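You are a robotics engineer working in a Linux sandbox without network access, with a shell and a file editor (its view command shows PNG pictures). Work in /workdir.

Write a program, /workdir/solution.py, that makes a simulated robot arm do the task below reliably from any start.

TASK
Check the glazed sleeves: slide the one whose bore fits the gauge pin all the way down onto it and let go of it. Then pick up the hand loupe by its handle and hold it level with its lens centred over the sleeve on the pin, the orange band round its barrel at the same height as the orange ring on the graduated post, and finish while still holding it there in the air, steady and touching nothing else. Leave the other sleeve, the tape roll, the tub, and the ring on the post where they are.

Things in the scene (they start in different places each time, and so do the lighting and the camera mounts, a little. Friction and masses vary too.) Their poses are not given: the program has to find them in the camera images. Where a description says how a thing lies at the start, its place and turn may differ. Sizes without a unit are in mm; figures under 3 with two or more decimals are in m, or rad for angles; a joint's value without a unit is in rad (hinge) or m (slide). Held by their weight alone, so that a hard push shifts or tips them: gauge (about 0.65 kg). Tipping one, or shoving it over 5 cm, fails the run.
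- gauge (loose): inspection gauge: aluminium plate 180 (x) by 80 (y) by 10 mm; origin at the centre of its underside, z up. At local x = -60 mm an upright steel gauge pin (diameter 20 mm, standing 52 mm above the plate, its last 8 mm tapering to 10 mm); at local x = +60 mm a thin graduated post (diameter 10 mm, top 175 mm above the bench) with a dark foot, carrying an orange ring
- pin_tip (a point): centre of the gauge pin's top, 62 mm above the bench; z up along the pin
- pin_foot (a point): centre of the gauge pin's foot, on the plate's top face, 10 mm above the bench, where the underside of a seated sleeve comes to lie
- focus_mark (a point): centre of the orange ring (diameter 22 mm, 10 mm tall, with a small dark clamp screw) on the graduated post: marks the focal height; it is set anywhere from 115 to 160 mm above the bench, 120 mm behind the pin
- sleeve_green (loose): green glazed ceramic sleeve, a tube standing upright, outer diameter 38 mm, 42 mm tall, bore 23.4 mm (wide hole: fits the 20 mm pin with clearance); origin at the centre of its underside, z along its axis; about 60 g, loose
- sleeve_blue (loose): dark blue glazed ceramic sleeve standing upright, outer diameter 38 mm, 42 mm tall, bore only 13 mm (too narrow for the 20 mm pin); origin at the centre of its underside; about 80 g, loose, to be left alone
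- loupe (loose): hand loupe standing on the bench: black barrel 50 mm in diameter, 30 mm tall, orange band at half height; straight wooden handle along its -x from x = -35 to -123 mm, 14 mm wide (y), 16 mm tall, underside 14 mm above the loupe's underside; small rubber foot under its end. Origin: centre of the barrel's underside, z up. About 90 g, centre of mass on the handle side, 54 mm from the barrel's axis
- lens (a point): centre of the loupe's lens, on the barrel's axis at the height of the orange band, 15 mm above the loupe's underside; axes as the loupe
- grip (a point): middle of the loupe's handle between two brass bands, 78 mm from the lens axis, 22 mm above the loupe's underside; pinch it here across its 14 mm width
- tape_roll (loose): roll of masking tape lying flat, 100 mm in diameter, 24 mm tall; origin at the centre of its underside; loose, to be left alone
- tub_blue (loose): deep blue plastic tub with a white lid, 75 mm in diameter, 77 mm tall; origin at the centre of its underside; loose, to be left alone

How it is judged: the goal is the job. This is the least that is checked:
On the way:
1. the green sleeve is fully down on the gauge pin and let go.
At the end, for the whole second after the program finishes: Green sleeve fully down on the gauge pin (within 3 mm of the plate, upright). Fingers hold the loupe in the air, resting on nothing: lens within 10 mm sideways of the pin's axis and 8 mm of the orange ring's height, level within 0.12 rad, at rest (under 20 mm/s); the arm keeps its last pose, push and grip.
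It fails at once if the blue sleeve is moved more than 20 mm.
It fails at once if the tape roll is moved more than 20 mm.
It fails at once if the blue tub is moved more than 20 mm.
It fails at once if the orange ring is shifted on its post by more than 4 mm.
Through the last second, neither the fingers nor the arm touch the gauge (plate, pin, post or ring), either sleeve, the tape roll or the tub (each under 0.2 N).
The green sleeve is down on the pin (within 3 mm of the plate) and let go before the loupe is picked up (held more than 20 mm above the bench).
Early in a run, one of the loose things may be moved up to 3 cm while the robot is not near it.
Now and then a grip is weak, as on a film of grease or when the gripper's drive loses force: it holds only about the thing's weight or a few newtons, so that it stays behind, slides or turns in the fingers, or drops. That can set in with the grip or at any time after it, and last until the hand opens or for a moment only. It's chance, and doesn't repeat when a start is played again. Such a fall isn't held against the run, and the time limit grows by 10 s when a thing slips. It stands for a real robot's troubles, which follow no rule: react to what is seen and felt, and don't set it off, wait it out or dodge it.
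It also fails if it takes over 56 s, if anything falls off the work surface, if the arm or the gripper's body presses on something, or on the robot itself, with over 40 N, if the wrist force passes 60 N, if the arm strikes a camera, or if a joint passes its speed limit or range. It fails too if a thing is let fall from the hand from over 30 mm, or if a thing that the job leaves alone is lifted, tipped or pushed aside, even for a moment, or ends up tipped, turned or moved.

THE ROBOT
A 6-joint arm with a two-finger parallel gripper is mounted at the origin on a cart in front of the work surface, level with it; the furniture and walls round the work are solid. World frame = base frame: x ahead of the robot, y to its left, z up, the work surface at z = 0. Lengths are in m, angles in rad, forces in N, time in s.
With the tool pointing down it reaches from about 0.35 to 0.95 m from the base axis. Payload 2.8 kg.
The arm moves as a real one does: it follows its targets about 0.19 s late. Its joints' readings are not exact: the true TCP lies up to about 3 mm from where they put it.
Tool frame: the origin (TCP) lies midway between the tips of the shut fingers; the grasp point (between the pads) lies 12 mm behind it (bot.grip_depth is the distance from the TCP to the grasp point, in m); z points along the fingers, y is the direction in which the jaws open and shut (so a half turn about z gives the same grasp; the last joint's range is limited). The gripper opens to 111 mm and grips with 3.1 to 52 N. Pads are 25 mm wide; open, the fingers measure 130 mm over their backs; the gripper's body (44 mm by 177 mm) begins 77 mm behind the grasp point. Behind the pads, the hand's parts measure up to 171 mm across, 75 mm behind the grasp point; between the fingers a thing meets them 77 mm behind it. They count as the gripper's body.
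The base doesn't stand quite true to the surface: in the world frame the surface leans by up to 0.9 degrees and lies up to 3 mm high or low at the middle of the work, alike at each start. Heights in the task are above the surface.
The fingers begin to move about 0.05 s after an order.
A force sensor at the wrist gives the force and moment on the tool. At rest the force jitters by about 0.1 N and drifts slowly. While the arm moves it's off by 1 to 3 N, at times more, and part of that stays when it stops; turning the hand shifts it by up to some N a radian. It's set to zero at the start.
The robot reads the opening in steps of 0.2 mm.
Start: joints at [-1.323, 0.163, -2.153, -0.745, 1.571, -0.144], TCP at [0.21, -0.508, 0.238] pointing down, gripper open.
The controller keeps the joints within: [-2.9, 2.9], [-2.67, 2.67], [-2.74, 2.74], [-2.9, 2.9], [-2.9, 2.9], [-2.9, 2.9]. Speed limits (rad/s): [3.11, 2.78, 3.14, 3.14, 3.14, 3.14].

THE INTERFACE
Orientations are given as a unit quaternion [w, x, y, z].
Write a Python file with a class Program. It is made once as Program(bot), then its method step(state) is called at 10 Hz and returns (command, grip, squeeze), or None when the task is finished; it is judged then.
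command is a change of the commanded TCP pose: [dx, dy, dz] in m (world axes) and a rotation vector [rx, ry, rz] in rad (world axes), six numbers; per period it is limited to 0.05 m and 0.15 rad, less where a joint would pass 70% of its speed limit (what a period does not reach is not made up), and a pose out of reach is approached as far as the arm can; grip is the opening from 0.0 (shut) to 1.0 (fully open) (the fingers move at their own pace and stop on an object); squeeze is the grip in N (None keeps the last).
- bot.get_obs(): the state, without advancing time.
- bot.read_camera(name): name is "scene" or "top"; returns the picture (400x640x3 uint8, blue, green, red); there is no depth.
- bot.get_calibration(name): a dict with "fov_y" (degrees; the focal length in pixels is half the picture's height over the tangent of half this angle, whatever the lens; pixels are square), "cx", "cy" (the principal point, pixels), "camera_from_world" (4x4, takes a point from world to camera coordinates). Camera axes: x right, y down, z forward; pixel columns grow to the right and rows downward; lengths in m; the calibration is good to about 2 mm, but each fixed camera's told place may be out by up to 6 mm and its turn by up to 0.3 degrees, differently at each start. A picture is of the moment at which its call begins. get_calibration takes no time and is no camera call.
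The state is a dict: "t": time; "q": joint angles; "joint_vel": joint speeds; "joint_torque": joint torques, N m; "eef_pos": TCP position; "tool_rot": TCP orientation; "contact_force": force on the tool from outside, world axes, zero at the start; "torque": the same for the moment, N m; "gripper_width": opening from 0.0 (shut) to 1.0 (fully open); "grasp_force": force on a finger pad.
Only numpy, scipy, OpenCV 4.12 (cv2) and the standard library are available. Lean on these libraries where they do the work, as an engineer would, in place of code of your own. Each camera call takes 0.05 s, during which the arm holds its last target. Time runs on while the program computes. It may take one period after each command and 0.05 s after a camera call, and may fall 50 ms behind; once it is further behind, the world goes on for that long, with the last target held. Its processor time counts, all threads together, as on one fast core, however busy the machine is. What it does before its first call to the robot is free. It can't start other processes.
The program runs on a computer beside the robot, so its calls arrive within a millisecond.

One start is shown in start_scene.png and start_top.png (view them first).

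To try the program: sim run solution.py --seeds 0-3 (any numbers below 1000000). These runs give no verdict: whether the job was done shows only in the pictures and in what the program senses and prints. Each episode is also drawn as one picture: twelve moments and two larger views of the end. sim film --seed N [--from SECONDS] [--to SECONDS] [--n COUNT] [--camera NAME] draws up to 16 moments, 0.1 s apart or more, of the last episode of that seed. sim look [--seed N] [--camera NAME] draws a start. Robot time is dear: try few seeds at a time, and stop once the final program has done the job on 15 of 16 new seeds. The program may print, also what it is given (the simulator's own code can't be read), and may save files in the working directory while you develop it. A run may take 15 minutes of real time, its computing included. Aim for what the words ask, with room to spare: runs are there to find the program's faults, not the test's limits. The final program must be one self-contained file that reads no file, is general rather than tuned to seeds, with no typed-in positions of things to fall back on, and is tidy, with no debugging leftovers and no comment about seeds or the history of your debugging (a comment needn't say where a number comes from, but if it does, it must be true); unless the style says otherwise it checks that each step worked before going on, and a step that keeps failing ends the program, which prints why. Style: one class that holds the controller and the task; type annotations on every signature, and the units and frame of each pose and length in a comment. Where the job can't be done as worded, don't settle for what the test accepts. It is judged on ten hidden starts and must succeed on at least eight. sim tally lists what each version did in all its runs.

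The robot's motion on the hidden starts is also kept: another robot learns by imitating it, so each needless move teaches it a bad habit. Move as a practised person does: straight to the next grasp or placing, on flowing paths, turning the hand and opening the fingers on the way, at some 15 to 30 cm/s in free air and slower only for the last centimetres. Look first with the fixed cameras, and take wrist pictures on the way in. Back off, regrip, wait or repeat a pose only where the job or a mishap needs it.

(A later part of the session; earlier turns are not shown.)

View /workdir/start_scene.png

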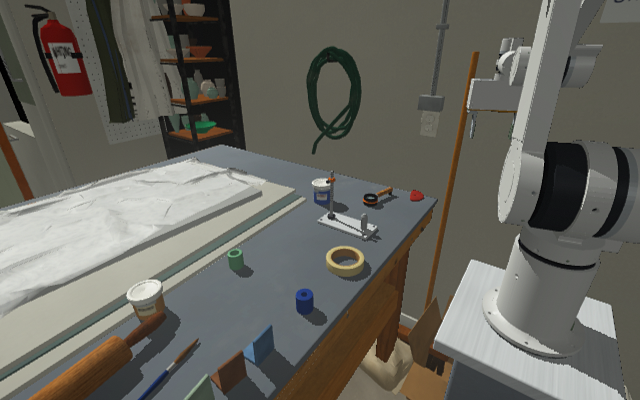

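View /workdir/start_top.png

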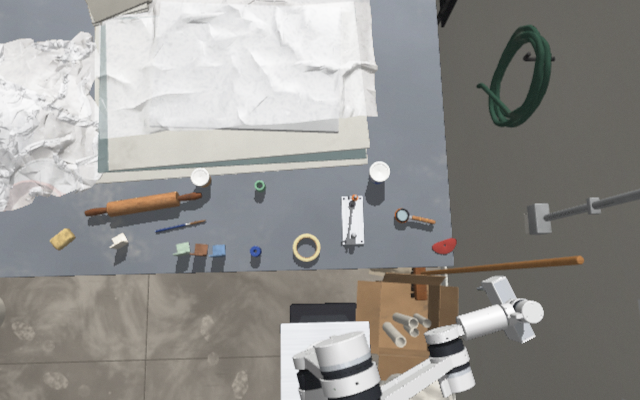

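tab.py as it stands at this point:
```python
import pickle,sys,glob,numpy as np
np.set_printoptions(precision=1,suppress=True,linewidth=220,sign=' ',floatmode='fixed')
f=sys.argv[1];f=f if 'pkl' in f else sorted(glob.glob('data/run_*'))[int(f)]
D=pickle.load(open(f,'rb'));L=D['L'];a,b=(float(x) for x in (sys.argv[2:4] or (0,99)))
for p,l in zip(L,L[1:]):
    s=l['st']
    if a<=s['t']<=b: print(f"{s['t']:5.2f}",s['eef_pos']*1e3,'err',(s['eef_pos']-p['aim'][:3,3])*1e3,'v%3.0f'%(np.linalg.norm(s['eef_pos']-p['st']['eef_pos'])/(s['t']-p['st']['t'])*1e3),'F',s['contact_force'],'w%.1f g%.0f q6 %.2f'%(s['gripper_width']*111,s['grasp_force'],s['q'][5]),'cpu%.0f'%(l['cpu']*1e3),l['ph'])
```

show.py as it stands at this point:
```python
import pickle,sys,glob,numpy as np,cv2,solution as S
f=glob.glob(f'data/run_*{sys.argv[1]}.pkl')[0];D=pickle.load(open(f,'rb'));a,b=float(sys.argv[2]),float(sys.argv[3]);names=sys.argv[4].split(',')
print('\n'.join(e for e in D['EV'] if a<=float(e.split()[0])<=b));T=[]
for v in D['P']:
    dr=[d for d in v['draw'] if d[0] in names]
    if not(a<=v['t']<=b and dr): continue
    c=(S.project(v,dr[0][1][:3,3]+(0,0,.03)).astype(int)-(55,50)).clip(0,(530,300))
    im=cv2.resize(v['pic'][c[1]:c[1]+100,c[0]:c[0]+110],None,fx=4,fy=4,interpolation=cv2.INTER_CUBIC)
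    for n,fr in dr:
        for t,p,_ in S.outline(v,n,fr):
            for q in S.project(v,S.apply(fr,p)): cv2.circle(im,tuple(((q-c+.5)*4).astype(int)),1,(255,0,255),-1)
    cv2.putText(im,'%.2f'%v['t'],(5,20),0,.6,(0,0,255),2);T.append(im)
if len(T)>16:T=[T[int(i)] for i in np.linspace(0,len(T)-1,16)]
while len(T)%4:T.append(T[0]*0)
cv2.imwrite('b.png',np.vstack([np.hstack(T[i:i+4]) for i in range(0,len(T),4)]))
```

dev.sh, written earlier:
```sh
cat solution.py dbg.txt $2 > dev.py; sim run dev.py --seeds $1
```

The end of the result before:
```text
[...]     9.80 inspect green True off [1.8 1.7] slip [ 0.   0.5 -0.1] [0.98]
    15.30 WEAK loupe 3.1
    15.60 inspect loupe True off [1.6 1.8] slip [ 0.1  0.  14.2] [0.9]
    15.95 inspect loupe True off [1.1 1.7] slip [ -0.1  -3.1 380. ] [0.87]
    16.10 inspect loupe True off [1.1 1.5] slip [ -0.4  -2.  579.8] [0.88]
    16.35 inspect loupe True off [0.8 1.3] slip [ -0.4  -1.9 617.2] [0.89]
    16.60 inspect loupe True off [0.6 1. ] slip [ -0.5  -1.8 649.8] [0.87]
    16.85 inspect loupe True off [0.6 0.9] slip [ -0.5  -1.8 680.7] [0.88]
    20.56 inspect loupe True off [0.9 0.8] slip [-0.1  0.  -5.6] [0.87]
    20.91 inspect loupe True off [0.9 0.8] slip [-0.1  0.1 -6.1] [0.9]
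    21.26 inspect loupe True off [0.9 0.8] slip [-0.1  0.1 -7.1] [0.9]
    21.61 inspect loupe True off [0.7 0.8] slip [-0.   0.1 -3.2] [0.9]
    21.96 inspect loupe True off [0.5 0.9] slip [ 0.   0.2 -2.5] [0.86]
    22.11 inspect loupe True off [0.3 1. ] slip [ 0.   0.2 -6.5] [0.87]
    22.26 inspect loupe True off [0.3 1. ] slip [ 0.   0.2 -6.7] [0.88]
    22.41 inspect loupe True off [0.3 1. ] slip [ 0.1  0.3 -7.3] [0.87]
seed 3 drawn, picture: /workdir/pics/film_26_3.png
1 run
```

```bash
cd /workdir; python tab.py -1 4.4 8.5;python tab.py -1 15.2 20.6; python show.py 548368 15 21 loupe >/dev/null; sim film --seed 3 --from 4.5 --to 8.3 --n 12
```

View /workdir/b.png

```text
 4.45 [ 530.9  169.8   11.2] err [ 1.7  0.7  1.7] v  4 F [-0.5 -0.1  0.2] w42.7 g0 q6 0.96 cpu1 _seat_sleeve/_pick
 4.55 [ 531.1  169.9   11.2] err [ 1.8  0.7  1.7] v  2 F [-0.5 -0.1  0.3] w38.2 g20 q6 0.96 cpu23 _seat_sleeve/_carry
 4.65 [ 531.2  169.9   11.2] err [ 2.0  0.8 -1.1] v  1 F [-0.4 -0.1 -0.4] w39.1 g1 q6 0.96 cpu1 _seat_sleeve/_carry
 4.75 [ 531.2  169.9   11.3] err [ 2.0  0.8 -9.3] v  0 F [-0.3 -0.2 -0.3] w39.4 g0 q6 0.96 cpu1 _seat_sleeve/_carry
 4.85 [ 531.0  169.9   14.2] err [  2.0   1.3 -17.8] v 30 F [-0.1  1.0 -2.0] w39.6 g0 q6 0.96 cpu12 _seat_sleeve/_carry
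 5.00 [ 529.2  168.9   28.1] err [  3.6  11.5 -21.0] v 94 F [ 0.2  0.1 -1.0] w39.6 g0 q6 0.96 cpu1 _seat_sleeve/_carry
 5.10 [ 527.7  163.4   39.8] err [  7.1  22.9 -22.9] v129 F [-0.3 -1.0 -0.9] w39.6 g0 q6 0.95 cpu2 _seat_sleeve/_carry
 5.20 [ 525.1  152.0   53.6] err [ 10.7  33.6 -22.2] v181 F [-0.7 -0.1 -0.7] w39.6 g0 q6 0.94 cpu18 _seat_sleeve/_carry
 5.35 [ 519.7  127.8   73.6] err [ 13.4  37.8 -15.5] v213 F [ 1.4  0.6  0.8] w36.9 g0 q6 0.92 cpu15 _seat_sleeve/_carry
 5.50 [ 512.1  101.0   87.3] err [ 12.7  35.6 -10.9] v207 F [-0.3 -0.4 -0.7] w20.1 g0 q6 0.90 cpu15 _recover/_release
 5.65 [ 505.3   76.0   97.9] err [ 5.9 10.6 -0.3] v187 F [ 0.4 -0.6  1.3] w10.6 g0 q6 0.88 cpu1 _recover/_release
 5.75 [ 503.0   68.4  100.7] err [ 3.6  3.0  2.5] v 84 F [ 0.4 -0.0  0.7] w21.2 g0 q6 0.88 cpu1 _recover/_release
 5.85 [ 501.0   66.2   99.7] err [ 1.6  0.9  1.6] v 31 F [-0.0 -0.1 -0.4] w33.4 g0 q6 0.88 cpu1 _recover/_release
 5.95 [ 498.7   64.9   98.4] err [-0.7 -0.4  0.2] v 30 F [ 0.2 -0.0 -0.3] w45.5 g0 q6 0.87 cpu1 _recover/_release
 6.05 [ 497.5   64.3   97.7] err [-1.9 -1.1 -0.5] v 15 F [-0.2 -0.0 -0.2] w57.9 g0 q6 0.87 cpu61 _seat_sleeve/_pick
 6.30 [ 497.5   64.3   97.7] err [-2.0 -1.3 -3.3] v  0 F [-0.0  0.1  0.0] w67.9 g0 q6 0.87 cpu1 _seat_sleeve/_pick
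 6.40 [ 496.5   64.3   98.0] err [-3.8 -4.4 -9.2] v 10 F [ 0.5  0.7 -1.0] w68.1 g0 q6 0.87 cpu10 _seat_sleeve/_pick
 6.55 [ 498.9   64.7  104.3] err [ -4.9 -16.5  -4.8] v 45 F [-0.7 -0.5 -0.5] w68.1 g0 q6 0.88 cpu1 _seat_sleeve/_pick
 6.65 [ 502.8   70.9  108.7] err [ -5.4 -25.5   4.5] v 86 F [ 0.2  0.6 -0.8] w68.1 g0 q6 0.89 cpu1 _seat_sleeve/_pick
 6.75 [ 507.7   83.8  111.2] err [ -5.8 -31.6  16.9] v140 F [ 1.3  0.7  1.5] w68.1 g0 q6 0.89 cpu1 _seat_sleeve/_pick
 6.85 [ 511.3  100.7  105.4] err [ -7.5 -33.4  23.8] v183 F [-0.4 -0.1 -1.1] w68.1 g0 q6 0.90 cpu1 _seat_sleeve/_pick
 6.95 [ 515.1  118.8   93.7] err [ -8.0 -30.4  25.0] v218 F [-0.2  0.9 -0.9] w68.1 g0 q6 0.92 cpu10 _seat_sleeve/_pick
 7.10 [ 519.6  141.4   74.5] err [ -7.2 -21.0  22.8] v200 F [ 1.2  0.8 -1.1] w68.1 g0 q6 0.93 cpu1 _seat_sleeve/_pick
 7.20 [ 523.4  152.5   64.2] err [ -4.4 -13.7  25.2] v156 F [-0.0 -0.4 -0.3] w68.1 g0 q6 0.94 cpu2 _seat_sleeve/_pick
 7.30 [ 525.8  160.7   51.4] err [-2.1 -5.5 22.8] v155 F [ 0.3 -0.1 -0.9] w68.1 g0 q6 0.95 cpu1 _seat_sleeve/_pick
 7.40 [ 526.0  164.5   38.3] err [-1.8 -1.7 17.9] v136 F [-0.5  0.1 -1.3] w68.1 g0 q6 0.95 cpu1 _seat_sleeve/_pick
 7.50 [ 526.5  166.3   27.9] err [-1.4  0.0 13.8] v105 F [ 1.1 -0.1 -0.4] w68.1 g0 q6 0.95 cpu1 _seat_sleeve/_pick
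 7.60 [ 527.9  167.1   20.6] err [ 0.1  0.9  9.7] v 75 F [-0.2 -0.4  0.1] w68.1 g0 q6 0.95 cpu1 _seat_sleeve/_pick
 7.70 [ 528.3  167.1   15.0] err [ 0.5  0.9  5.4] v 56 F [-0.2 -0.5 -0.5] w68.1 g0 q6 0.95 cpu1 _seat_sleeve/_pick
 7.80 [ 528.3  167.2   11.9] err [ 0.5  0.9  2.3] v 31 F [-0.5 -1.1 -0.3] w65.4 g0 q6 0.95 cpu43 _seat_sleeve/_pick
 8.00 [ 528.7  167.2   11.0] err [ 0.9  1.0  1.5] v  5 F [-0.2 -1.1 -0.4] w42.7 g0 q6 0.95 cpu1 _seat_sleeve/_pick
 8.10 [ 528.8  167.3   11.0] err [ 1.0  1.0  1.5] v  1 F [ 0.0 -0.1 -0.8] w38.2 g20 q6 0.95 cpu22 _seat_sleeve/_carry
 8.20 [ 529.0  167.3   11.1] err [ 1.2  1.0 -1.3] v  2 F [-0.1 -0.1 -1.0] w38.2 g20 q6 0.95 cpu1 _seat_sleeve/_carry
 8.30 [ 529.0  167.2   11.1] err [ 1.1  1.0 -9.5] v  1 F [-0.3  0.0 -0.8] w36.3 g13 q6 0.95 cpu1 _seat_sleeve/_carry
 8.40 [ 529.5  167.3   14.2] err [  1.9   1.7 -17.8] v 32 F [-0.2 -1.3 -0.9] w36.3 g12 q6 0.95 cpu12 _seat_sleeve/_carry
15.20 [ 451.1 -241.9   10.0] err [-0.1 -2.6  1.6] v 12 F [ 0.1 -0.3 -0.0] w18.6 g0 q6 1.22 cpu1 _present_loupe/_pick
15.30 [ 451.3 -242.0   10.0] err [ 0.1 -2.7  1.6] v  2 F [-0.5 -0.1  1.8] w13.9 g35 q6 1.22 cpu3 _present_loupe/_carry
15.40 [ 451.4 -242.0    9.9] err [ 0.2 -2.8 -1.3] v  1 F [-0.4  0.2  1.8] w13.9 g3 q6 1.23 cpu1 _present_loupe/_carry
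15.50 [ 451.4 -242.0   10.0] err [ 0.2 -2.8 -9.5] v  0 F [ 0.2  0.1 -0.5] w13.9 g3 q6 1.23 cpu1 _present_loupe/_carry
15.60 [ 451.7 -242.2   12.8] err [  0.5  -4.8 -18.7] v 28 F [ 0.5 -0.1 -2.7] w13.9 g3 q6 1.23 cpu13 _present_loupe/_carry
15.75 [ 451.7 -239.7   27.6] err [  0.6 -15.6 -22.6] v100 F [ 0.1 -1.0 -1.1] w13.9 g3 q6 1.23 cpu1 _present_loupe/_carry
15.85 [ 451.8 -233.2   39.7] err [  1.0 -26.9 -26.7] v138 F [-0.8 -1.0 -3.3] w13.9 g3 q6 1.24 cpu1 _present_loupe/_carry
15.95 [ 452.0 -221.0   55.1] err [  1.6 -35.7 -27.0] v196 F [ 0.7 -0.8 -1.5] w13.9 g3 q6 1.26 cpu48 _recover/_put_back
16.10 [ 453.7 -198.9   79.0] err [  3.2 -13.6  -3.0] v218 F [-1.3  1.1 -2.5] w13.9 g3 q6 1.30 cpu47 _recover/_put_back
16.25 [ 453.1 -190.2   85.3] err [ 2.3 -4.3  0.7] v 72 F [ 0.3 -0.4  1.2] w13.9 g3 q6 1.32 cpu1 _recover/_put_back
16.35 [ 450.9 -187.9   82.9] err [-2.8  4.2 -5.0] v 40 F [ 0.4 -0.7 -0.7] w13.9 g3 q6 1.32 cpu14 _recover/_put_back
16.50 [ 449.6 -187.0   83.3] err [-9.5 13.0 -6.0] v 11 F [-1.2  0.0 -1.5] w13.9 g3 q6 1.32 cpu1 _recover/_put_back
16.60 [ 455.1 -191.5   87.0] err [-6.7 12.6 -0.6] v 80 F [-0.7  0.7 -0.9] w13.9 g3 q6 1.31 cpu15 _recover/_put_back
16.75 [ 461.9 -200.0   91.0] err [-1.2  3.4  4.5] v 78 F [ 0.5 -1.0 -1.2] w13.9 g3 q6 1.30 cpu1 _recover/_put_back
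16.85 [ 463.4 -202.5   91.0] err [-0.4 -1.1  2.5] v 29 F [-0.1 -0.2 -0.7] w13.9 g3 q6 1.30 cpu15 _recover/_put_back
17.00 [ 463.2 -202.9   89.3] err [-1.5 -4.6 -2.3] v 12 F [ 0.1 -0.2  0.2] w13.9 g3 q6 1.30 cpu1 _recover/_put_back
17.10 [ 462.6 -202.6   88.5] err [ 0.7  5.0  6.6] v 11 F [ 0.0  0.1 -0.3] w13.9 g3 q6 1.30 cpu1 _recover/_put_back
17.20 [ 462.4 -203.7   87.0] err [  3.1  12.3  15.8] v 18 F [ 0.4  1.2 -0.3] w13.9 g3 q6 1.30 cpu1 _recover/_put_back
17.30 [ 462.0 -210.2   81.0] err [  4.9  13.1  21.2] v 89 F [ 0.6 -0.8 -0.7] w13.9 g3 q6 1.29 cpu1 _recover/_put_back
17.40 [ 458.9 -217.3   68.9] err [  3.8  12.3  21.2] v143 F [ 0.2 -0.9 -1.7] w13.9 g3 q6 1.27 cpu1 _recover/_put_back
17.50 [ 456.3 -223.9   56.5] err [  2.8  10.8  21.5] v143 F [-0.3 -0.8 -1.3] w13.9 g3 q6 1.26 cpu1 _recover/_put_back
17.60 [ 454.5 -229.8   44.3] err [  2.1   8.8  22.5] v137 F [-0.4  0.8 -0.3] w13.9 g3 q6 1.25 cpu1 _recover/_put_back
17.70 [ 453.0 -234.6   31.6] err [  1.4   6.6  23.3] v137 F [ 1.9  0.6  0.7] w13.9 g3 q6 1.24 cpu1 _recover/_put_back/_settle
17.80 [ 451.6 -238.0   18.4] err [  0.0   3.2  10.1] v136 F [ 0.8 -0.1  0.5] w13.9 g3 q6 1.23 cpu1 _recover/_put_back/_settle
17.90 [ 450.0 -239.2    9.1] err [-1.5  2.1  0.8] v 95 F [-0.8  0.3  3.9] w13.9 g3 q6 1.23 cpu1 _recover/_release
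18.00 [ 450.4 -240.2    7.8] err [-1.1  1.1 -0.5] v 17 F [ 0.2 -0.2 -0.5] w16.6 g0 q6 1.23 cpu1 _recover/_release
18.10 [ 451.2 -241.0    8.7] err [-0.3  0.3  0.4] v 15 F [-0.8 -0.2 -0.2] w27.4 g0 q6 1.23 cpu158 _present_loupe/_pick
18.46 [ 451.8 -241.9    9.4] err [ 0.2 -0.6 -2.1] v  4 F [ 0.3 -0.3 -0.2] w44.0 g0 q6 1.23 cpu13 _present_loupe/_pick
18.61 [ 452.0 -242.1   10.1] err [  0.3  -1.3 -12.8] v  5 F [ 0.9 -0.2 -0.2] w44.0 g0 q6 1.23 cpu1 _present_loupe/_pick
18.71 [ 452.2 -242.2   14.6] err [ -0.1  -3.4 -23.3] v 46 F [-0.5  0.6 -2.7] w44.0 g0 q6 1.23 cpu1 _present_loupe/_pick
18.81 [ 454.0 -243.6   27.5] err [  0.3  -9.5 -24.5] v131 F [-0.5 -0.1 -1.5] w44.0 g0 q6 1.23 cpu1 _present_loupe/_pick
18.91 [ 455.0 -243.6   42.9] err [ -1.0 -17.1 -18.0] v154 F [ 1.1  0.1 -0.3] w44.0 g0 q6 1.23 cpu1 _present_loupe/_pick
19.01 [ 457.3 -239.9   56.4] err [ -1.5 -22.3  -6.4] v142 F [-0.4 -0.4  0.3] w44.0 g0 q6 1.24 cpu13 _present_loupe/_pick
19.16 [ 460.1 -227.5   64.6] err [ -1.7 -19.9   9.9] v101 F [ 0.7 -0.2 -0.9] w44.0 g0 q6 1.25 cpu1 _present_loupe/_pick
19.26 [ 461.0 -217.8   61.7] err [ -1.9 -13.6  19.9] v102 F [-0.2 -0.3  0.6] w44.0 g0 q6 1.27 cpu1 _present_loupe/_pick
19.36 [ 463.4 -210.9   54.3] err [ 0.5 -6.9 23.9] v104 F [-0.1 -1.5  1.1] w44.0 g0 q6 1.27 cpu1 _present_loupe/_pick
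19.46 [ 462.8 -206.4   40.9] err [-0.1 -2.4 19.4] v141 F [-0.1 -0.2 -0.7] w44.0 g0 q6 1.28 cpu1 _present_loupe/_pick
19.56 [ 461.5 -203.6   28.9] err [-1.3  0.4 14.2] v124 F [ 1.7  0.7 -0.6] w44.0 g0 q6 1.28 cpu1 _present_loupe/_pick
19.66 [ 460.2 -201.7   19.7] err [-2.6  2.3  9.3] v 95 F [ 0.2 -0.0  0.5] w44.0 g0 q6 1.28 cpu1 _present_loupe/_pick
19.76 [ 459.2 -200.9   13.1] err [-3.7  3.1  4.6] v 68 F [ 0.5 -0.5  0.0] w44.0 g0 q6 1.28 cpu1 _present_loupe/_pick
19.86 [ 461.0 -202.0   10.0] err [-1.9  2.0  1.6] v 38 F [ 0.6 -0.2 -0.3] w44.0 g0 q6 1.28 cpu1 _present_loupe/_pick
19.96 [ 463.3 -203.5    9.2] err [ 0.4  0.5  0.8] v 28 F [-0.9 -0.3  0.1] w41.3 g0 q6 1.28 cpu30 _present_loupe/_pick
20.16 [ 465.4 -204.9    9.8] err [ 2.5 -0.9  1.3] v 13 F [-0.4 -0.1 -0.5] w18.6 g0 q6 1.28 cpu1 _present_loupe/_pick
20.26 [ 465.6 -205.0    9.8] err [ 2.7 -1.0  1.4] v  2 F [-0.5 -0.3 -0.9] w13.9 g35 q6 1.28 cpu3 _present_loupe/_carry
20.36 [ 465.8 -205.1    9.9] err [ 3.0 -1.1 -1.3] v  3 F [-0.5  0.0 -1.3] w13.9 g35 q6 1.28 cpu1 _present_loupe/_carry
20.46 [ 465.9 -205.1   10.0] err [ 3.0 -1.1 -9.4] v  1 F [ 0.4 -0.5 -1.7] w13.9 g35 q6 1.28 cpu1 _present_loupe/_carry
20.56 [ 464.2 -204.1   12.8] err [  1.3  -1.9 -18.7] v 34 F [ 0.9 -0.3 -1.4] w13.9 g35 q6 1.28 cpu14 _present_loupe/_carry
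picture: /workdir/pics/part_0_3.png
```

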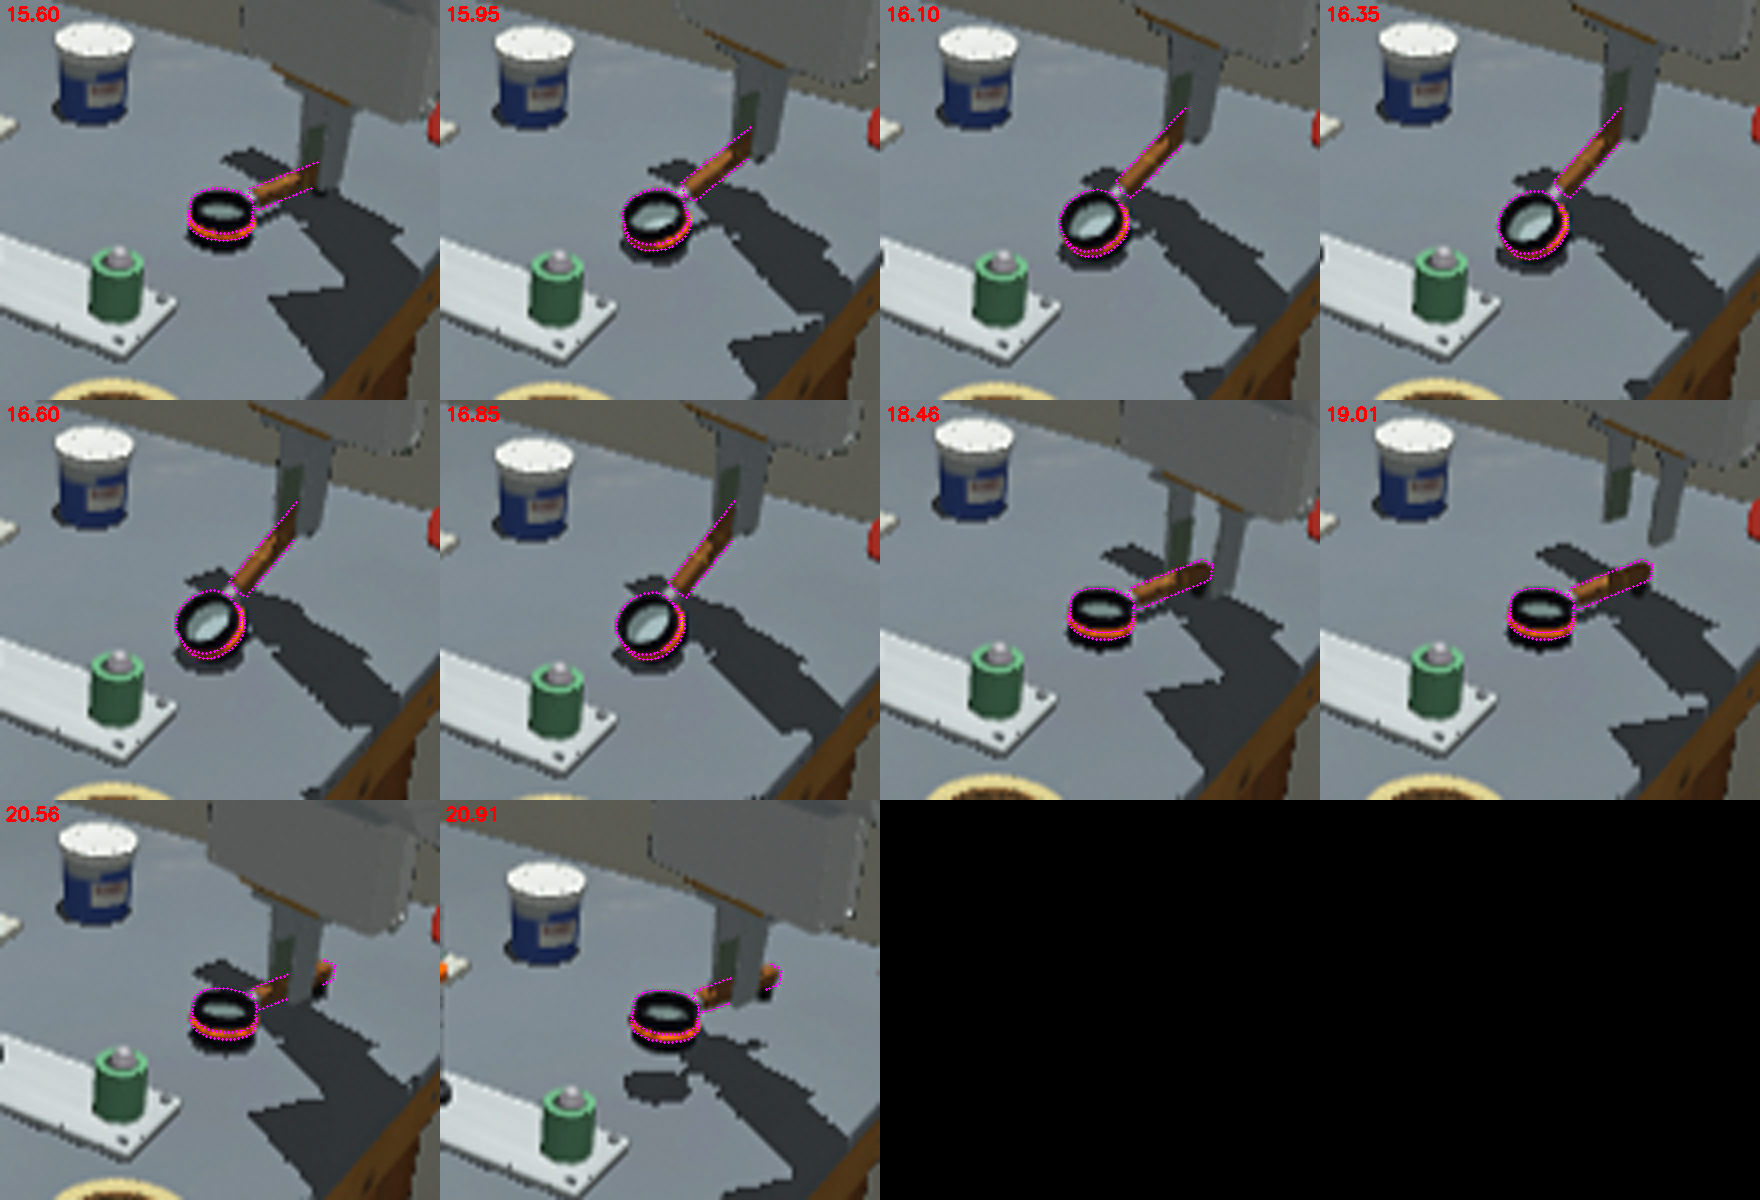

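```bash
cd /workdir; cat > fB.txt <<'E'
Z={}
def fault(s,st,r):
    if r is None: return
    c,g,q=r
    if s.load==WHO:
        Z['n']=Z.get('n',0)+1
        if WHEN<=Z['n']<WHEN+2: g=(PINCH[WHO][0]+.003)/.111
    return c,g,q
E
(cat fB.txt; echo "WHO='green';WHEN=10") > f1.txt; (cat fB.txt; echo "WHO='loupe';WHEN=10") > f2.txt
sh dev.sh 4 f1.txt;  sh dev.sh 6 f1.txt; sh dev.sh 10-11 f2.txt
```

```text
seed 4: ran (22.17 s, 0.32 s of it while the program computed)
  peaks (forces smoothed over 0.04 s; joint_speed as a share of its limit): {'wrist_N': 8.44, 'joint_speed': 0.53}
  printed:
    The green has slipped.
    The green has slipped.
    /workdir/data/run_1799215673410198914.pkl
    0.05 survey True {'green': [439.0, 201.0], 'blue': [543.0, 348.0], 'tape': [438.0, -69.0], 'tub': [702.0, -264.0], 'gauge': [564.0, 60.0], 'loupe': [593.0, -264.0]} ring 142.7
    4.75 WEAK green 6.7
    7.71 WEAK green 0.0
seed 4 drawn, picture: /workdir/pics/film_27_4.png
1 run
seed 6: stopped at 22.48 s: the force at the wrist passed 60 N (22.48 s, 0.29 s of it while the program computed)
  peaks (forces smoothed over 0.04 s; joint_speed as a share of its limit): {'wrist_N': 60.96, 'joint_speed': 0.66}
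  printed:
    The green has slipped.
    No firm hold on the green.
    The sleeve does not go down the pin.
    The sleeve does not go down the pin.
    The sleeve does not go down the pin.
seed 6 drawn, picture: /workdir/pics/film_28_6.png
1 run
seed 10: ran (18.1 s, 0.75 s of it while the program computed)
  peaks (forces smoothed over 0.04 s; joint_speed as a share of its limit): {'wrist_N': 9.08, 'joint_speed': 0.54}
  printed:
    The loupe has slipped.
    Giving up: the loupe has fallen and does not stand where it can be picked up
    /workdir/data/run_1799215743436020620.pkl
    0.05 survey True {'green': [492.0, 318.0], 'blue': [616.0, 345.0], 'tape': [452.0, 94.0], 'tub': [689.0, -212.0], 'gauge': [544.0, -103.0], 'loupe': [500.0, -284.0]} ring 138.9
    4.78 MOVED loupe [-14.4   9.4  -0.    0.   -0.   -8.1] [-0.1] [73.]
    13.33 WEAK loupe 0.0
seed 11: ran (24.05 s, 0.55 s of it while the program computed)
  peaks (forces smoothed over 0.04 s; joint_speed as a share of its limit): {'wrist_N': 10.52, 'joint_speed': 0.54}
  printed:
    The loupe has slipped.
    The loupe has slipped.
    /workdir/data/run_1799215772609256932.pkl
    0.05 survey True {'green': [541.0, 150.0], 'blue': [532.0, 350.0], 'tape': [426.0, 63.0], 'tub': [670.0, -249.0], 'gauge': [475.0, -72.0], 'loupe': [460.0, -321.0]} ring 122.4
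    2.84 MOVED green [  6.4 -21.7   0.   -0.    0.    0. ] [9.2] [99.3]
    12.62 WEAK loupe 0.0
    16.26 WEAK loupe 14.8
seed 10 drawn, picture: /workdir/pics/film_30_10.png
seed 11 drawn, picture: /workdir/pics/film_30_11.png
2 run
```

View /workdir/pics/film_28_6.png

View /workdir/pics/film_30_10.png

```bash
cd /workdir; python show.py 198914 4 12 green; python tab.py data/run_*198914.pkl 4.3 9; python - <<'E'
import pickle,glob
print('\n'.join(pickle.load(open(glob.glob('data/run_*256932.pkl')[0],'rb'))['EV'][8:]))
E
python tab.py data/run_*256932.pkl 15.8 19.5
```

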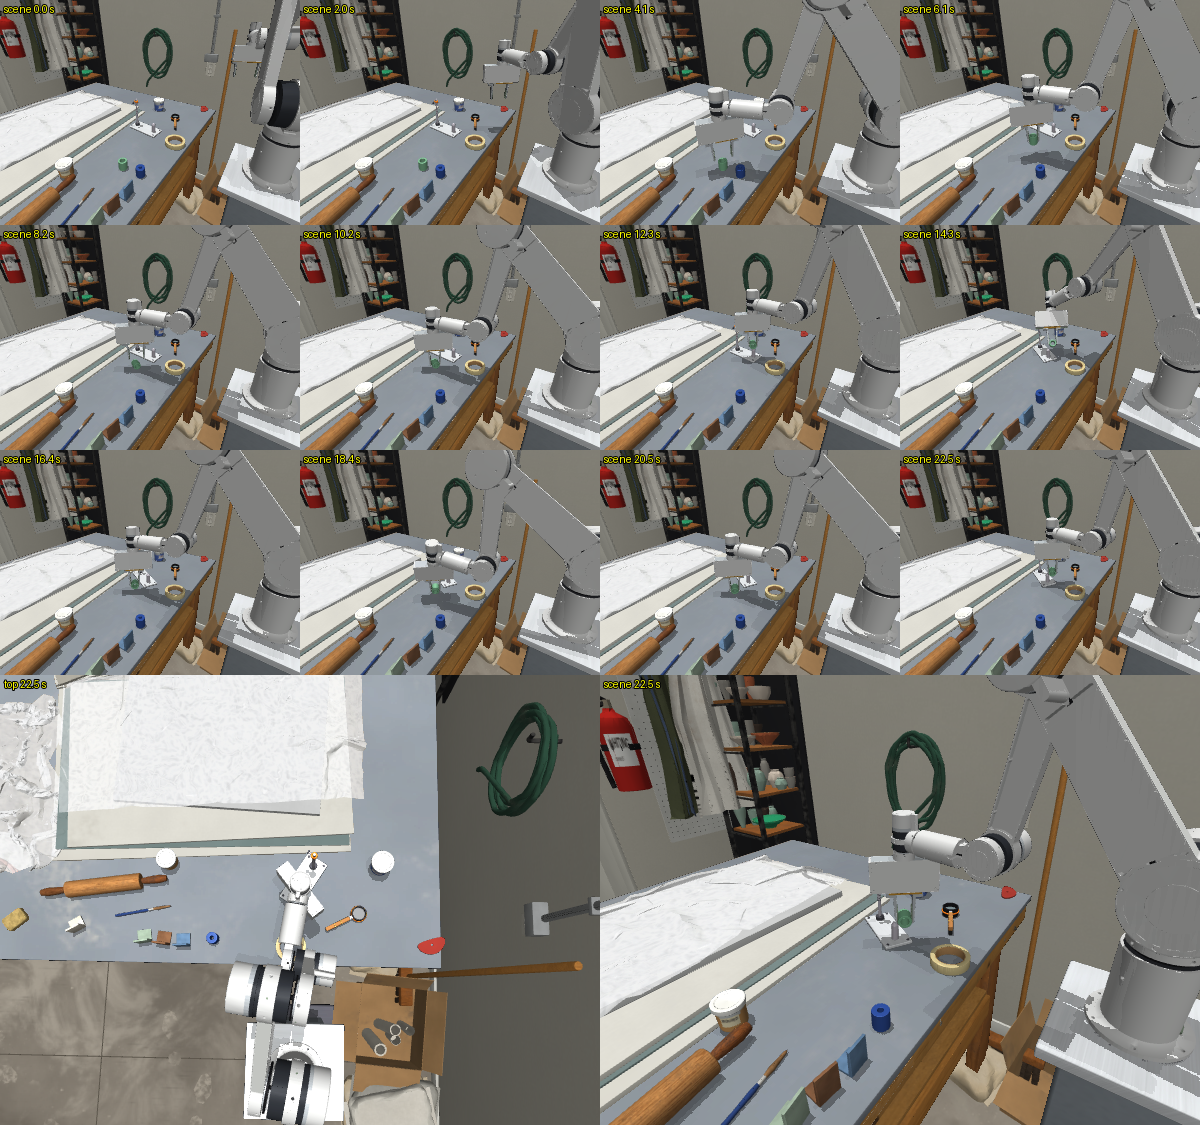

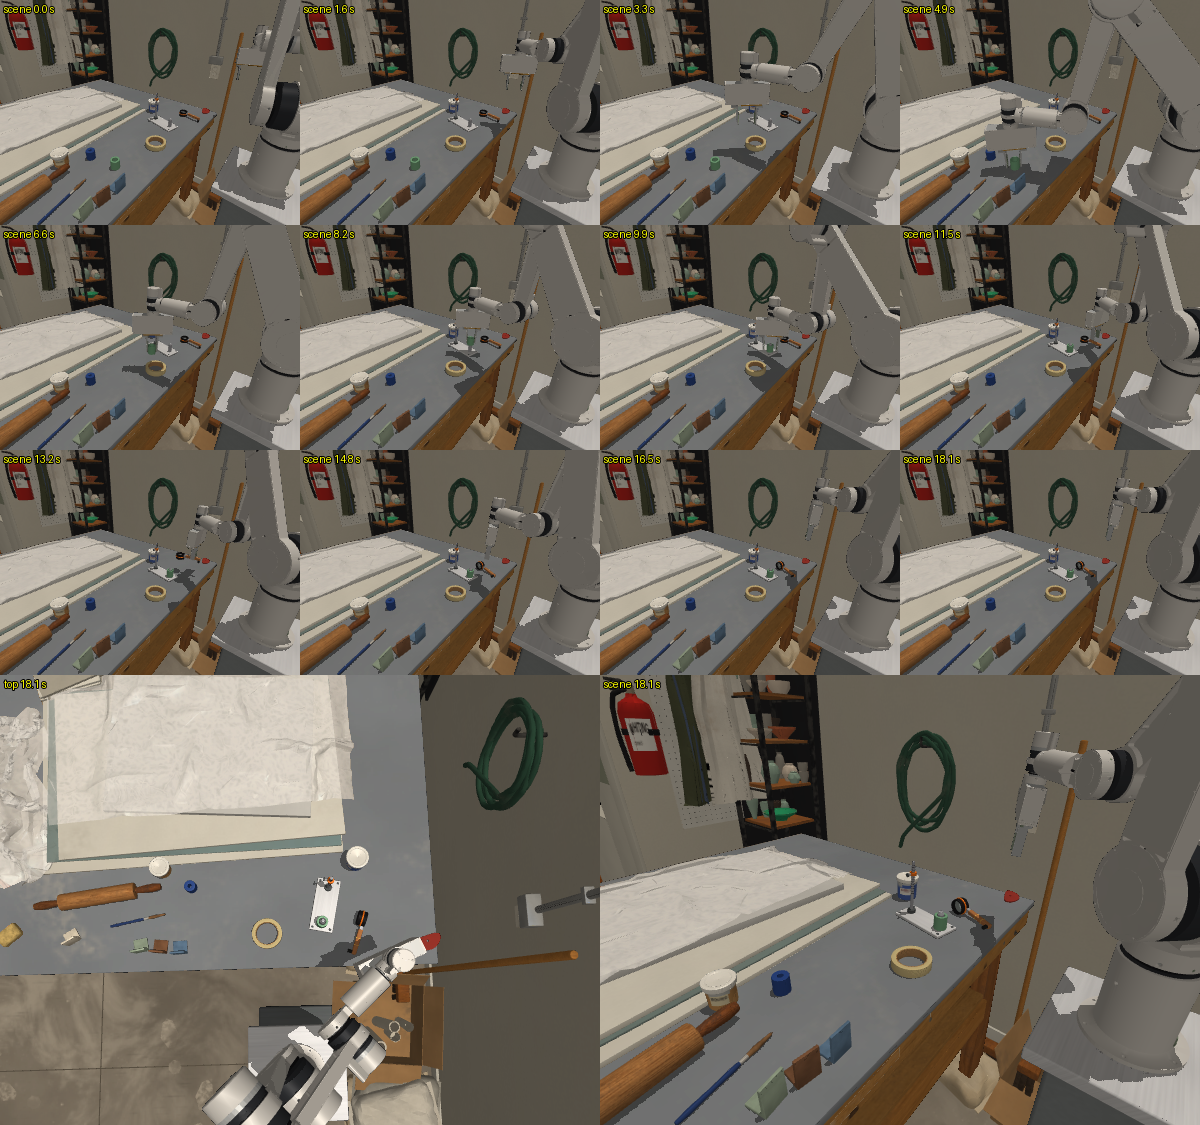

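```text
4.75 WEAK green 6.7
4.95 inspect green True off [-0.6 -0.4] slip [-0.1  2.5  0.1] [0.96]
7.56 inspect green True off [-0.9 -0.6] slip [0.  0.4 0.1] [0.98]
7.71 WEAK green 0.0
7.91 inspect green False off [-0.9 -0.6] slip [0.  0.4 0.1] [-0.18]
8.06 inspect green False off [-0.9 -0.6] slip [0.  0.4 0.1] [0.05]
8.21 inspect green False off [-0.9 -0.6] slip [0.  0.4 0.1] [-0.07]
11.02 inspect green True off [-1.  -0.6] slip [0.  0.2 0.1] [0.98]
11.37 inspect green True off [-1.  -0.7] slip [ 0.  -0.2  0.3] [0.99]
11.72 inspect green True off [-1.  -0.7] slip [ 0.1 -0.3  0.3] [0.94]
 4.35 [ 439.9  201.5   11.0] err [ 0.7  0.8  1.6] v 19 F [ 0.1 -0.1 -0.4] w65.4 g0 q6 1.26 cpu36 _seat_sleeve/_pick
 4.55 [ 440.6  201.7   11.0] err [ 1.4  0.9  1.6] v  4 F [ 0.4  0.2  0.0] w42.7 g0 q6 1.26 cpu1 _seat_sleeve/_pick
 4.65 [ 440.7  201.7   11.0] err [ 1.5  0.9  1.6] v  1 F [-0.2  0.0  2.2] w38.2 g20 q6 1.26 cpu20 _seat_sleeve/_carry
 4.75 [ 440.8  201.7   11.0] err [ 1.6  0.9 -1.2] v  1 F [-0.0 -0.1  2.6] w38.2 g20 q6 1.26 cpu1 _seat_sleeve/_carry
 4.85 [ 440.8  201.7   11.0] err [ 1.6  1.0 -9.4] v  0 F [ 0.3  0.0 -0.8] w36.5 g7 q6 1.26 cpu2 _seat_sleeve/_carry
 4.95 [ 440.5  201.2   13.7] err [  1.0   1.0 -18.4] v 28 F [-0.3  0.7 -1.3] w36.5 g6 q6 1.25 cpu12 _seat_sleeve/_carry
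 5.10 [ 440.7  199.5   28.0] err [ -4.4   9.0 -22.1] v 96 F [ 0.6  1.8 -1.3] w36.3 g6 q6 1.25 cpu1 _seat_sleeve/_carry
 5.20 [ 443.2  195.3   39.1] err [-10.1  19.9 -25.3] v121 F [-0.1  0.7 -1.5] w31.0 g0 q6 1.24 cpu1 _recover/_release
 5.30 [ 448.7  186.2   53.1] err [ -4.7  10.8 -11.2] v176 F [ 0.2  0.7  0.2] w21.2 g0 q6 1.22 cpu1 _recover/_release
 5.40 [ 453.6  179.3   64.2] err [ 0.2  3.9 -0.2] v139 F [ 0.1 -0.3  0.5] w31.8 g0 q6 1.21 cpu1 _recover/_release
 5.50 [ 453.7  176.4   65.8] err [ 0.4  1.0  1.5] v 33 F [ 0.5  0.1  0.1] w44.0 g0 q6 1.20 cpu0 _recover/_release
 5.60 [ 453.3  174.6   64.8] err [-0.1 -0.8  0.4] v 21 F [ 0.6  0.6 -0.1] w56.4 g0 q6 1.20 cpu59 _seat_sleeve/_pick
 5.86 [ 452.8  173.8   64.1] err [ 0.2 -2.8 -2.2] v  5 F [ 0.1  0.0 -0.1] w67.9 g0 q6 1.19 cpu9 _seat_sleeve/_pick
 6.01 [ 452.6  173.7   64.7] err [ 4.5 -9.9  4.3] v  5 F [ 0.4 -0.3  0.2] w68.1 g0 q6 1.20 cpu9 _seat_sleeve/_pick
 6.16 [ 452.3  178.3   65.3] err [  9.9 -14.1  17.0] v 31 F [ 0.5 -0.7 -0.9] w68.1 g0 q6 1.21 cpu1 _seat_sleeve/_pick
 6.26 [ 450.3  185.4   60.9] err [ 10.4 -10.9  20.7] v 86 F [ 0.2  0.2  0.9] w68.1 g0 q6 1.22 cpu1 _seat_sleeve/_pick
 6.36 [ 444.9  191.0   49.7] err [ 5.3 -5.7 17.9] v136 F [-1.5  0.1 -0.6] w68.1 g0 q6 1.24 cpu1 _seat_sleeve/_pick
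 6.46 [ 441.9  193.9   39.8] err [ 2.2 -2.8 16.9] v108 F [-0.4 -0.3 -1.1] w68.1 g0 q6 1.24 cpu1 _seat_sleeve/_pick
 6.56 [ 439.8  194.8   30.9] err [ 0.2 -1.9 14.9] v 92 F [ 0.9  0.7  0.2] w68.1 g0 q6 1.25 cpu1 _seat_sleeve/_pick
 6.66 [ 437.6  195.3   22.3] err [-2.1 -1.4 10.9] v 89 F [-0.1 -0.5  0.2] w68.1 g0 q6 1.25 cpu1 _seat_sleeve/_pick
 6.76 [ 435.9  195.9   15.2] err [-3.7 -0.8  5.7] v 73 F [-0.3  0.8 -0.9] w68.1 g0 q6 1.25 cpu1 _seat_sleeve/_pick
 6.86 [ 437.5  196.7   11.3] err [-2.1 -0.0  2.0] v 43 F [ 0.1  0.4 -0.2] w68.1 g0 q6 1.25 cpu1 _seat_sleeve/_pick
 6.96 [ 439.6  197.4   10.2] err [-0.1  0.7  0.8] v 25 F [ 0.7 -0.1  0.4] w65.4 g0 q6 1.25 cpu33 _seat_sleeve/_pick
 7.16 [ 441.6  197.9   10.9] err [ 1.9  1.2  1.5] v 11 F [ 0.4 -0.1  0.1] w42.7 g0 q6 1.25 cpu1 _seat_sleeve/_pick
 7.26 [ 441.8  197.9   11.0] err [ 2.2  1.2  1.6] v  3 F [-0.2 -0.0  2.4] w36.3 g20 q6 1.25 cpu21 _seat_sleeve/_carry
 7.36 [ 442.1  198.0   11.0] err [ 2.4  1.3 -1.2] v  2 F [-0.3 -0.1  3.1] w36.3 g20 q6 1.25 cpu1 _seat_sleeve/_carry
 7.46 [ 442.1  198.0   11.0] err [ 2.4  1.3 -9.3] v  1 F [ 0.3  0.3 -1.1] w36.3 g20 q6 1.25 cpu1 _seat_sleeve/_carry
 7.56 [ 440.5  197.6   13.6] err [  0.5   1.5 -18.7] v 30 F [ 0.6  0.4 -0.9] w36.3 g20 q6 1.25 cpu11 _seat_sleeve/_carry
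 7.71 [ 439.6  197.3   27.8] err [ -6.0  10.9 -21.6] v 95 F [ 1.6  0.4  0.6] w36.3 g20 q6 1.25 cpu1 _seat_sleeve/_carry
 7.81 [ 441.8  194.2   38.8] err [-12.2  22.8 -24.6] v116 F [ 1.3  0.3 -1.2] w38.7 g0 q6 1.23 cpu1 _seat_sleeve/_carry
 7.91 [ 446.9  184.2   52.0] err [-17.7  32.0 -24.7] v173 F [ 0.7  2.8  0.2] w40.7 g0 q6 1.21 cpu14 _seat_sleeve/_carry
 8.06 [ 457.6  162.8   71.2] err [-19.9  33.7 -18.2] v204 F [ 1.1 -0.1  0.7] w38.2 g0 q6 1.16 cpu15 _seat_sleeve/_carry
 8.21 [ 470.0  140.8   84.6] err [-18.5  31.7 -13.3] v190 F [ 1.6 -0.9  0.0] w21.7 g0 q6 1.12 cpu14 _recover/_release
 8.36 [ 481.4  120.6   94.4] err [-7.1 11.4 -3.5] v168 F [ 0.1  0.9  0.3] w12.2 g0 q6 1.07 cpu0 _recover/_release
 8.46 [ 485.6  113.6   97.5] err [-2.9  4.4 -0.4] v 87 F [-0.6  0.3  0.4] w22.8 g0 q6 1.06 cpu1 _recover/_release
 8.56 [ 486.8  110.9   97.6] err [-1.7  1.7 -0.3] v 30 F [-0.3  0.1 -0.4] w34.9 g0 q6 1.06 cpu1 _recover/_release
 8.66 [ 488.1  108.8   97.7] err [-0.4 -0.4 -0.2] v 25 F [ 0.7 -0.3  0.2] w47.1 g0 q6 1.05 cpu60 _seat_sleeve/_pick
 8.92 [ 489.7  107.0   98.0] err [ 1.3 -2.4 -2.7] v  9 F [ 0.3  0.4 -0.2] w67.7 g0 q6 1.05 cpu1 _seat_sleeve/_pick
12.27 inspect loupe True off [-1.  -0.5] slip [  0.1  -0.1 -11.7] [0.71]
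12.62 inspect loupe True off [-1.6 -1.2] slip [  0.2  -0.3 -10. ] [0.94]
12.62 WEAK loupe 0.0
12.97 inspect loupe False off [-1.6 -1.2] slip [  0.2  -0.3 -10. ] [0.01]
13.17 inspect loupe True off [-1.7 -1.2] slip [   0.3   15.8 -881.5] [0.41]
16.26 inspect loupe True off [-1.8 -1.3] slip [  0.1  -0.1 -12. ] [0.88]
16.26 WEAK loupe 14.8
16.61 inspect loupe True off [-1.9 -1.5] slip [   0.1    5.  -137.5] [0.9]
16.76 inspect loupe True off [-2.1 -1.7] slip [   0.2    4.9 -136.6] [0.9]
17.01 inspect loupe True off [-2.2 -1.9] slip [   0.3    4.7 -109.4] [0.86]
17.26 inspect loupe True off [-2.4 -2.2] slip [   0.3    4.6 -100.4] [0.78]
17.51 inspect loupe True off [-2.4 -2.3] slip [   0.4    4.4 -103.2] [0.82]
17.76 inspect loupe True off [-2.3 -2.4] slip [   0.5    4.3 -113.8] [0.84]
20.05 inspect loupe True off [-2.  -2.1] slip [ -0.    0.  -18.6] [0.89]
20.40 inspect loupe True off [-1.7 -1.9] slip [ -0.    0.2 -37.1] [0.86]
20.75 inspect loupe True off [-2.4 -2.2] slip [ -0.1   0.2 -12.4] [0.89]
21.10 inspect loupe True off [-3.1 -2.3] slip [-0.   0.2 -0.6] [0.92]
21.45 inspect loupe True off [-3.4 -2.4] slip [ 0.   0.1 -2.9] [0.86]
21.80 inspect loupe True off [-3.5 -2.6] slip [ 0.1 -0.  -0.4] [0.87]
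22.15 inspect loupe True off [-3.6 -2.5] slip [ 0.1  0.1 -4.3] [0.86]
22.30 inspect loupe True off [-3.6 -2.3] slip [ 0.   0.2 -7.4] [0.86]
22.45 inspect loupe True off [-3.7 -2.1] slip [-0.   0.4 -5.7] [0.84]
22.60 inspect loupe True off [-3.7 -2. ] slip [-0.   0.5 -3.1] [0.86]
15.86 [ 417.1 -173.3    9.8] err [ 1.4 -3.4  1.5] v  7 F [ 0.1 -0.4  0.8] w18.6 g0 q6 0.33 cpu1 _present_loupe/_pick
15.96 [ 417.3 -173.4    9.8] err [ 1.6 -3.5  1.5] v  2 F [-0.0  0.0  1.2] w13.9 g35 q6 0.33 cpu10 _present_loupe/_carry
16.06 [ 417.5 -173.5    9.8] err [ 1.9 -3.6 -1.3] v  3 F [-0.1  0.1  0.7] w13.9 g35 q6 0.33 cpu1 _present_loupe/_carry
16.16 [ 417.5 -173.5    9.9] err [ 1.9 -3.7 -9.4] v  1 F [ 0.7 -0.3 -0.7] w13.9 g35 q6 0.33 cpu1 _present_loupe/_carry
16.26 [ 415.5 -172.2   12.6] err [ -0.2  -2.4 -20.7] v 36 F [ 1.1 -1.2 -2.2] w13.9 g35 q6 0.33 cpu14 _present_loupe/_carry
16.41 [ 414.8 -171.7   27.6] err [ -1.1  -3.4 -31.6] v100 F [ 0.1  1.0 -0.6] w13.9 g15 q6 0.34 cpu1 _present_loupe/_carry
16.51 [ 414.4 -169.7   40.6] err [ -2.2  -4.9 -44.1] v132 F [-0.9 -0.7 -1.4] w13.7 g35 q6 0.34 cpu1 _present_loupe/_carry
16.61 [ 416.0 -168.0   62.4] err [ -1.8  -9.8 -48.5] v219 F [ 0.0  0.1 -0.7] w13.7 g35 q6 0.35 cpu46 _recover/_put_back
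16.76 [ 418.7 -163.8  100.5] err [  0.9  -5.6 -10.3] v257 F [-0.7  1.0  1.0] w13.7 g35 q6 0.39 cpu18 _recover/_put_back
16.91 [ 418.1 -161.1  112.5] err [ 0.0 -1.3  1.4] v 82 F [ 0.5  0.5  0.4] w13.7 g35 q6 0.40 cpu1 _recover/_put_back
17.01 [ 416.3 -159.3  110.3] err [-2.5  5.0  6.2] v 34 F [ 0.2  0.0 -1.1] w13.7 g35 q6 0.41 cpu14 _recover/_put_back
17.16 [ 416.9 -159.6  105.7] err [-2.8 10.3 20.8] v 31 F [ 0.1 -1.1 -0.3] w13.7 g35 q6 0.39 cpu1 _recover/_put_back
17.26 [ 420.1 -163.0   98.2] err [  0.0   9.6  30.0] v 88 F [-1.2 -0.7 -0.1] w13.7 g35 q6 0.37 cpu14 _recover/_put_back
17.41 [ 418.9 -167.2   73.7] err [-1.4  6.6 23.0] v166 F [-0.4  0.3  0.1] w13.7 g35 q6 0.35 cpu1 _recover/_put_back
17.51 [ 419.3 -169.3   60.9] err [-1.0  4.7 20.3] v130 F [ 0.7 -0.2  0.1] w13.7 g35 q6 0.34 cpu14 _recover/_put_back
17.66 [ 418.9 -171.5   42.8] err [-1.5  2.6 11.7] v122 F [-0.4 -1.4 -1.8] w13.7 g35 q6 0.33 cpu1 _recover/_put_back
17.76 [ 419.3 -172.0   35.6] err [-1.1  2.0  8.6] v 73 F [ 0.7 -0.5  0.8] w13.7 g35 q6 0.33 cpu15 _recover/_put_back
17.91 [ 420.2 -173.4   27.5] err [-0.5  0.9  2.3] v 55 F [-0.4  0.1  0.2] w13.7 g35 q6 0.33 cpu1 _recover/_put_back
18.01 [ 421.1 -175.6   26.2] err [ 0.5 -1.3  1.0] v 27 F [ 0.0 -1.1 -0.9] w13.9 g4 q6 0.33 cpu1 _recover/_put_back
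18.11 [ 421.9 -177.0   26.3] err [ 2.5 -4.4  6.7] v 16 F [-1.0 -0.6 -0.7] w13.9 g4 q6 0.33 cpu1 _recover/_put_back
18.21 [ 422.9 -177.6   25.5] err [ 4.6 -6.3 11.5] v 15 F [-0.1 -0.4 -0.9] w13.9 g4 q6 0.33 cpu1 _recover/_put_back/_settle
18.31 [ 422.4 -177.3   20.8] err [ 4.1 -6.0  6.8] v 47 F [-0.4 -0.2 -0.5] w13.9 g4 q6 0.33 cpu1 _recover/_put_back/_settle
18.41 [ 420.5 -176.0   15.5] err [ 2.1 -4.7  1.4] v 58 F [ 0.1 -0.6 -0.6] w13.9 g4 q6 0.33 cpu0 _recover/_put_back/_settle
18.51 [ 418.8 -174.9   14.0] err [ 0.5 -3.6 -0.0] v 24 F [-0.4 -0.2 -0.3] w13.9 g4 q6 0.33 cpu1 _recover/_release
18.61 [ 418.4 -174.7   14.2] err [ 0.1 -3.4  0.2] v  6 F [-0.2 -0.1  0.3] w16.6 g0 q6 0.33 cpu1 _recover/_release
18.71 [ 418.2 -174.1   14.2] err [-0.1 -2.8  0.2] v  6 F [ 0.1 -0.0 -0.2] w27.4 g0 q6 0.33 cpu139 _present_loupe/_pick
19.05 [ 418.4 -172.4   14.2] err [ 0.5 -0.4  2.7] v  5 F [ 0.0  0.1 -0.1] w44.0 g0 q6 0.33 cpu14 _present_loupe/_pick
19.20 [ 419.6 -172.2   14.9] err [ 2.0  0.3  6.5] v  9 F [-0.0  0.0  0.8] w44.0 g0 q6 0.34 cpu13 _present_loupe/_pick
19.35 [ 418.2 -171.3   10.9] err [ 0.6  1.2  2.6] v 29 F [-0.4 -0.5  0.0] w44.0 g0 q6 0.34 cpu1 _present_loupe/_pick
19.45 [ 417.4 -170.8    8.9] err [-0.2  1.7  0.6] v 22 F [-0.4 -0.0 -0.0] w41.3 g0 q6 0.34 cpu37 _present_loupe/_pick
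```

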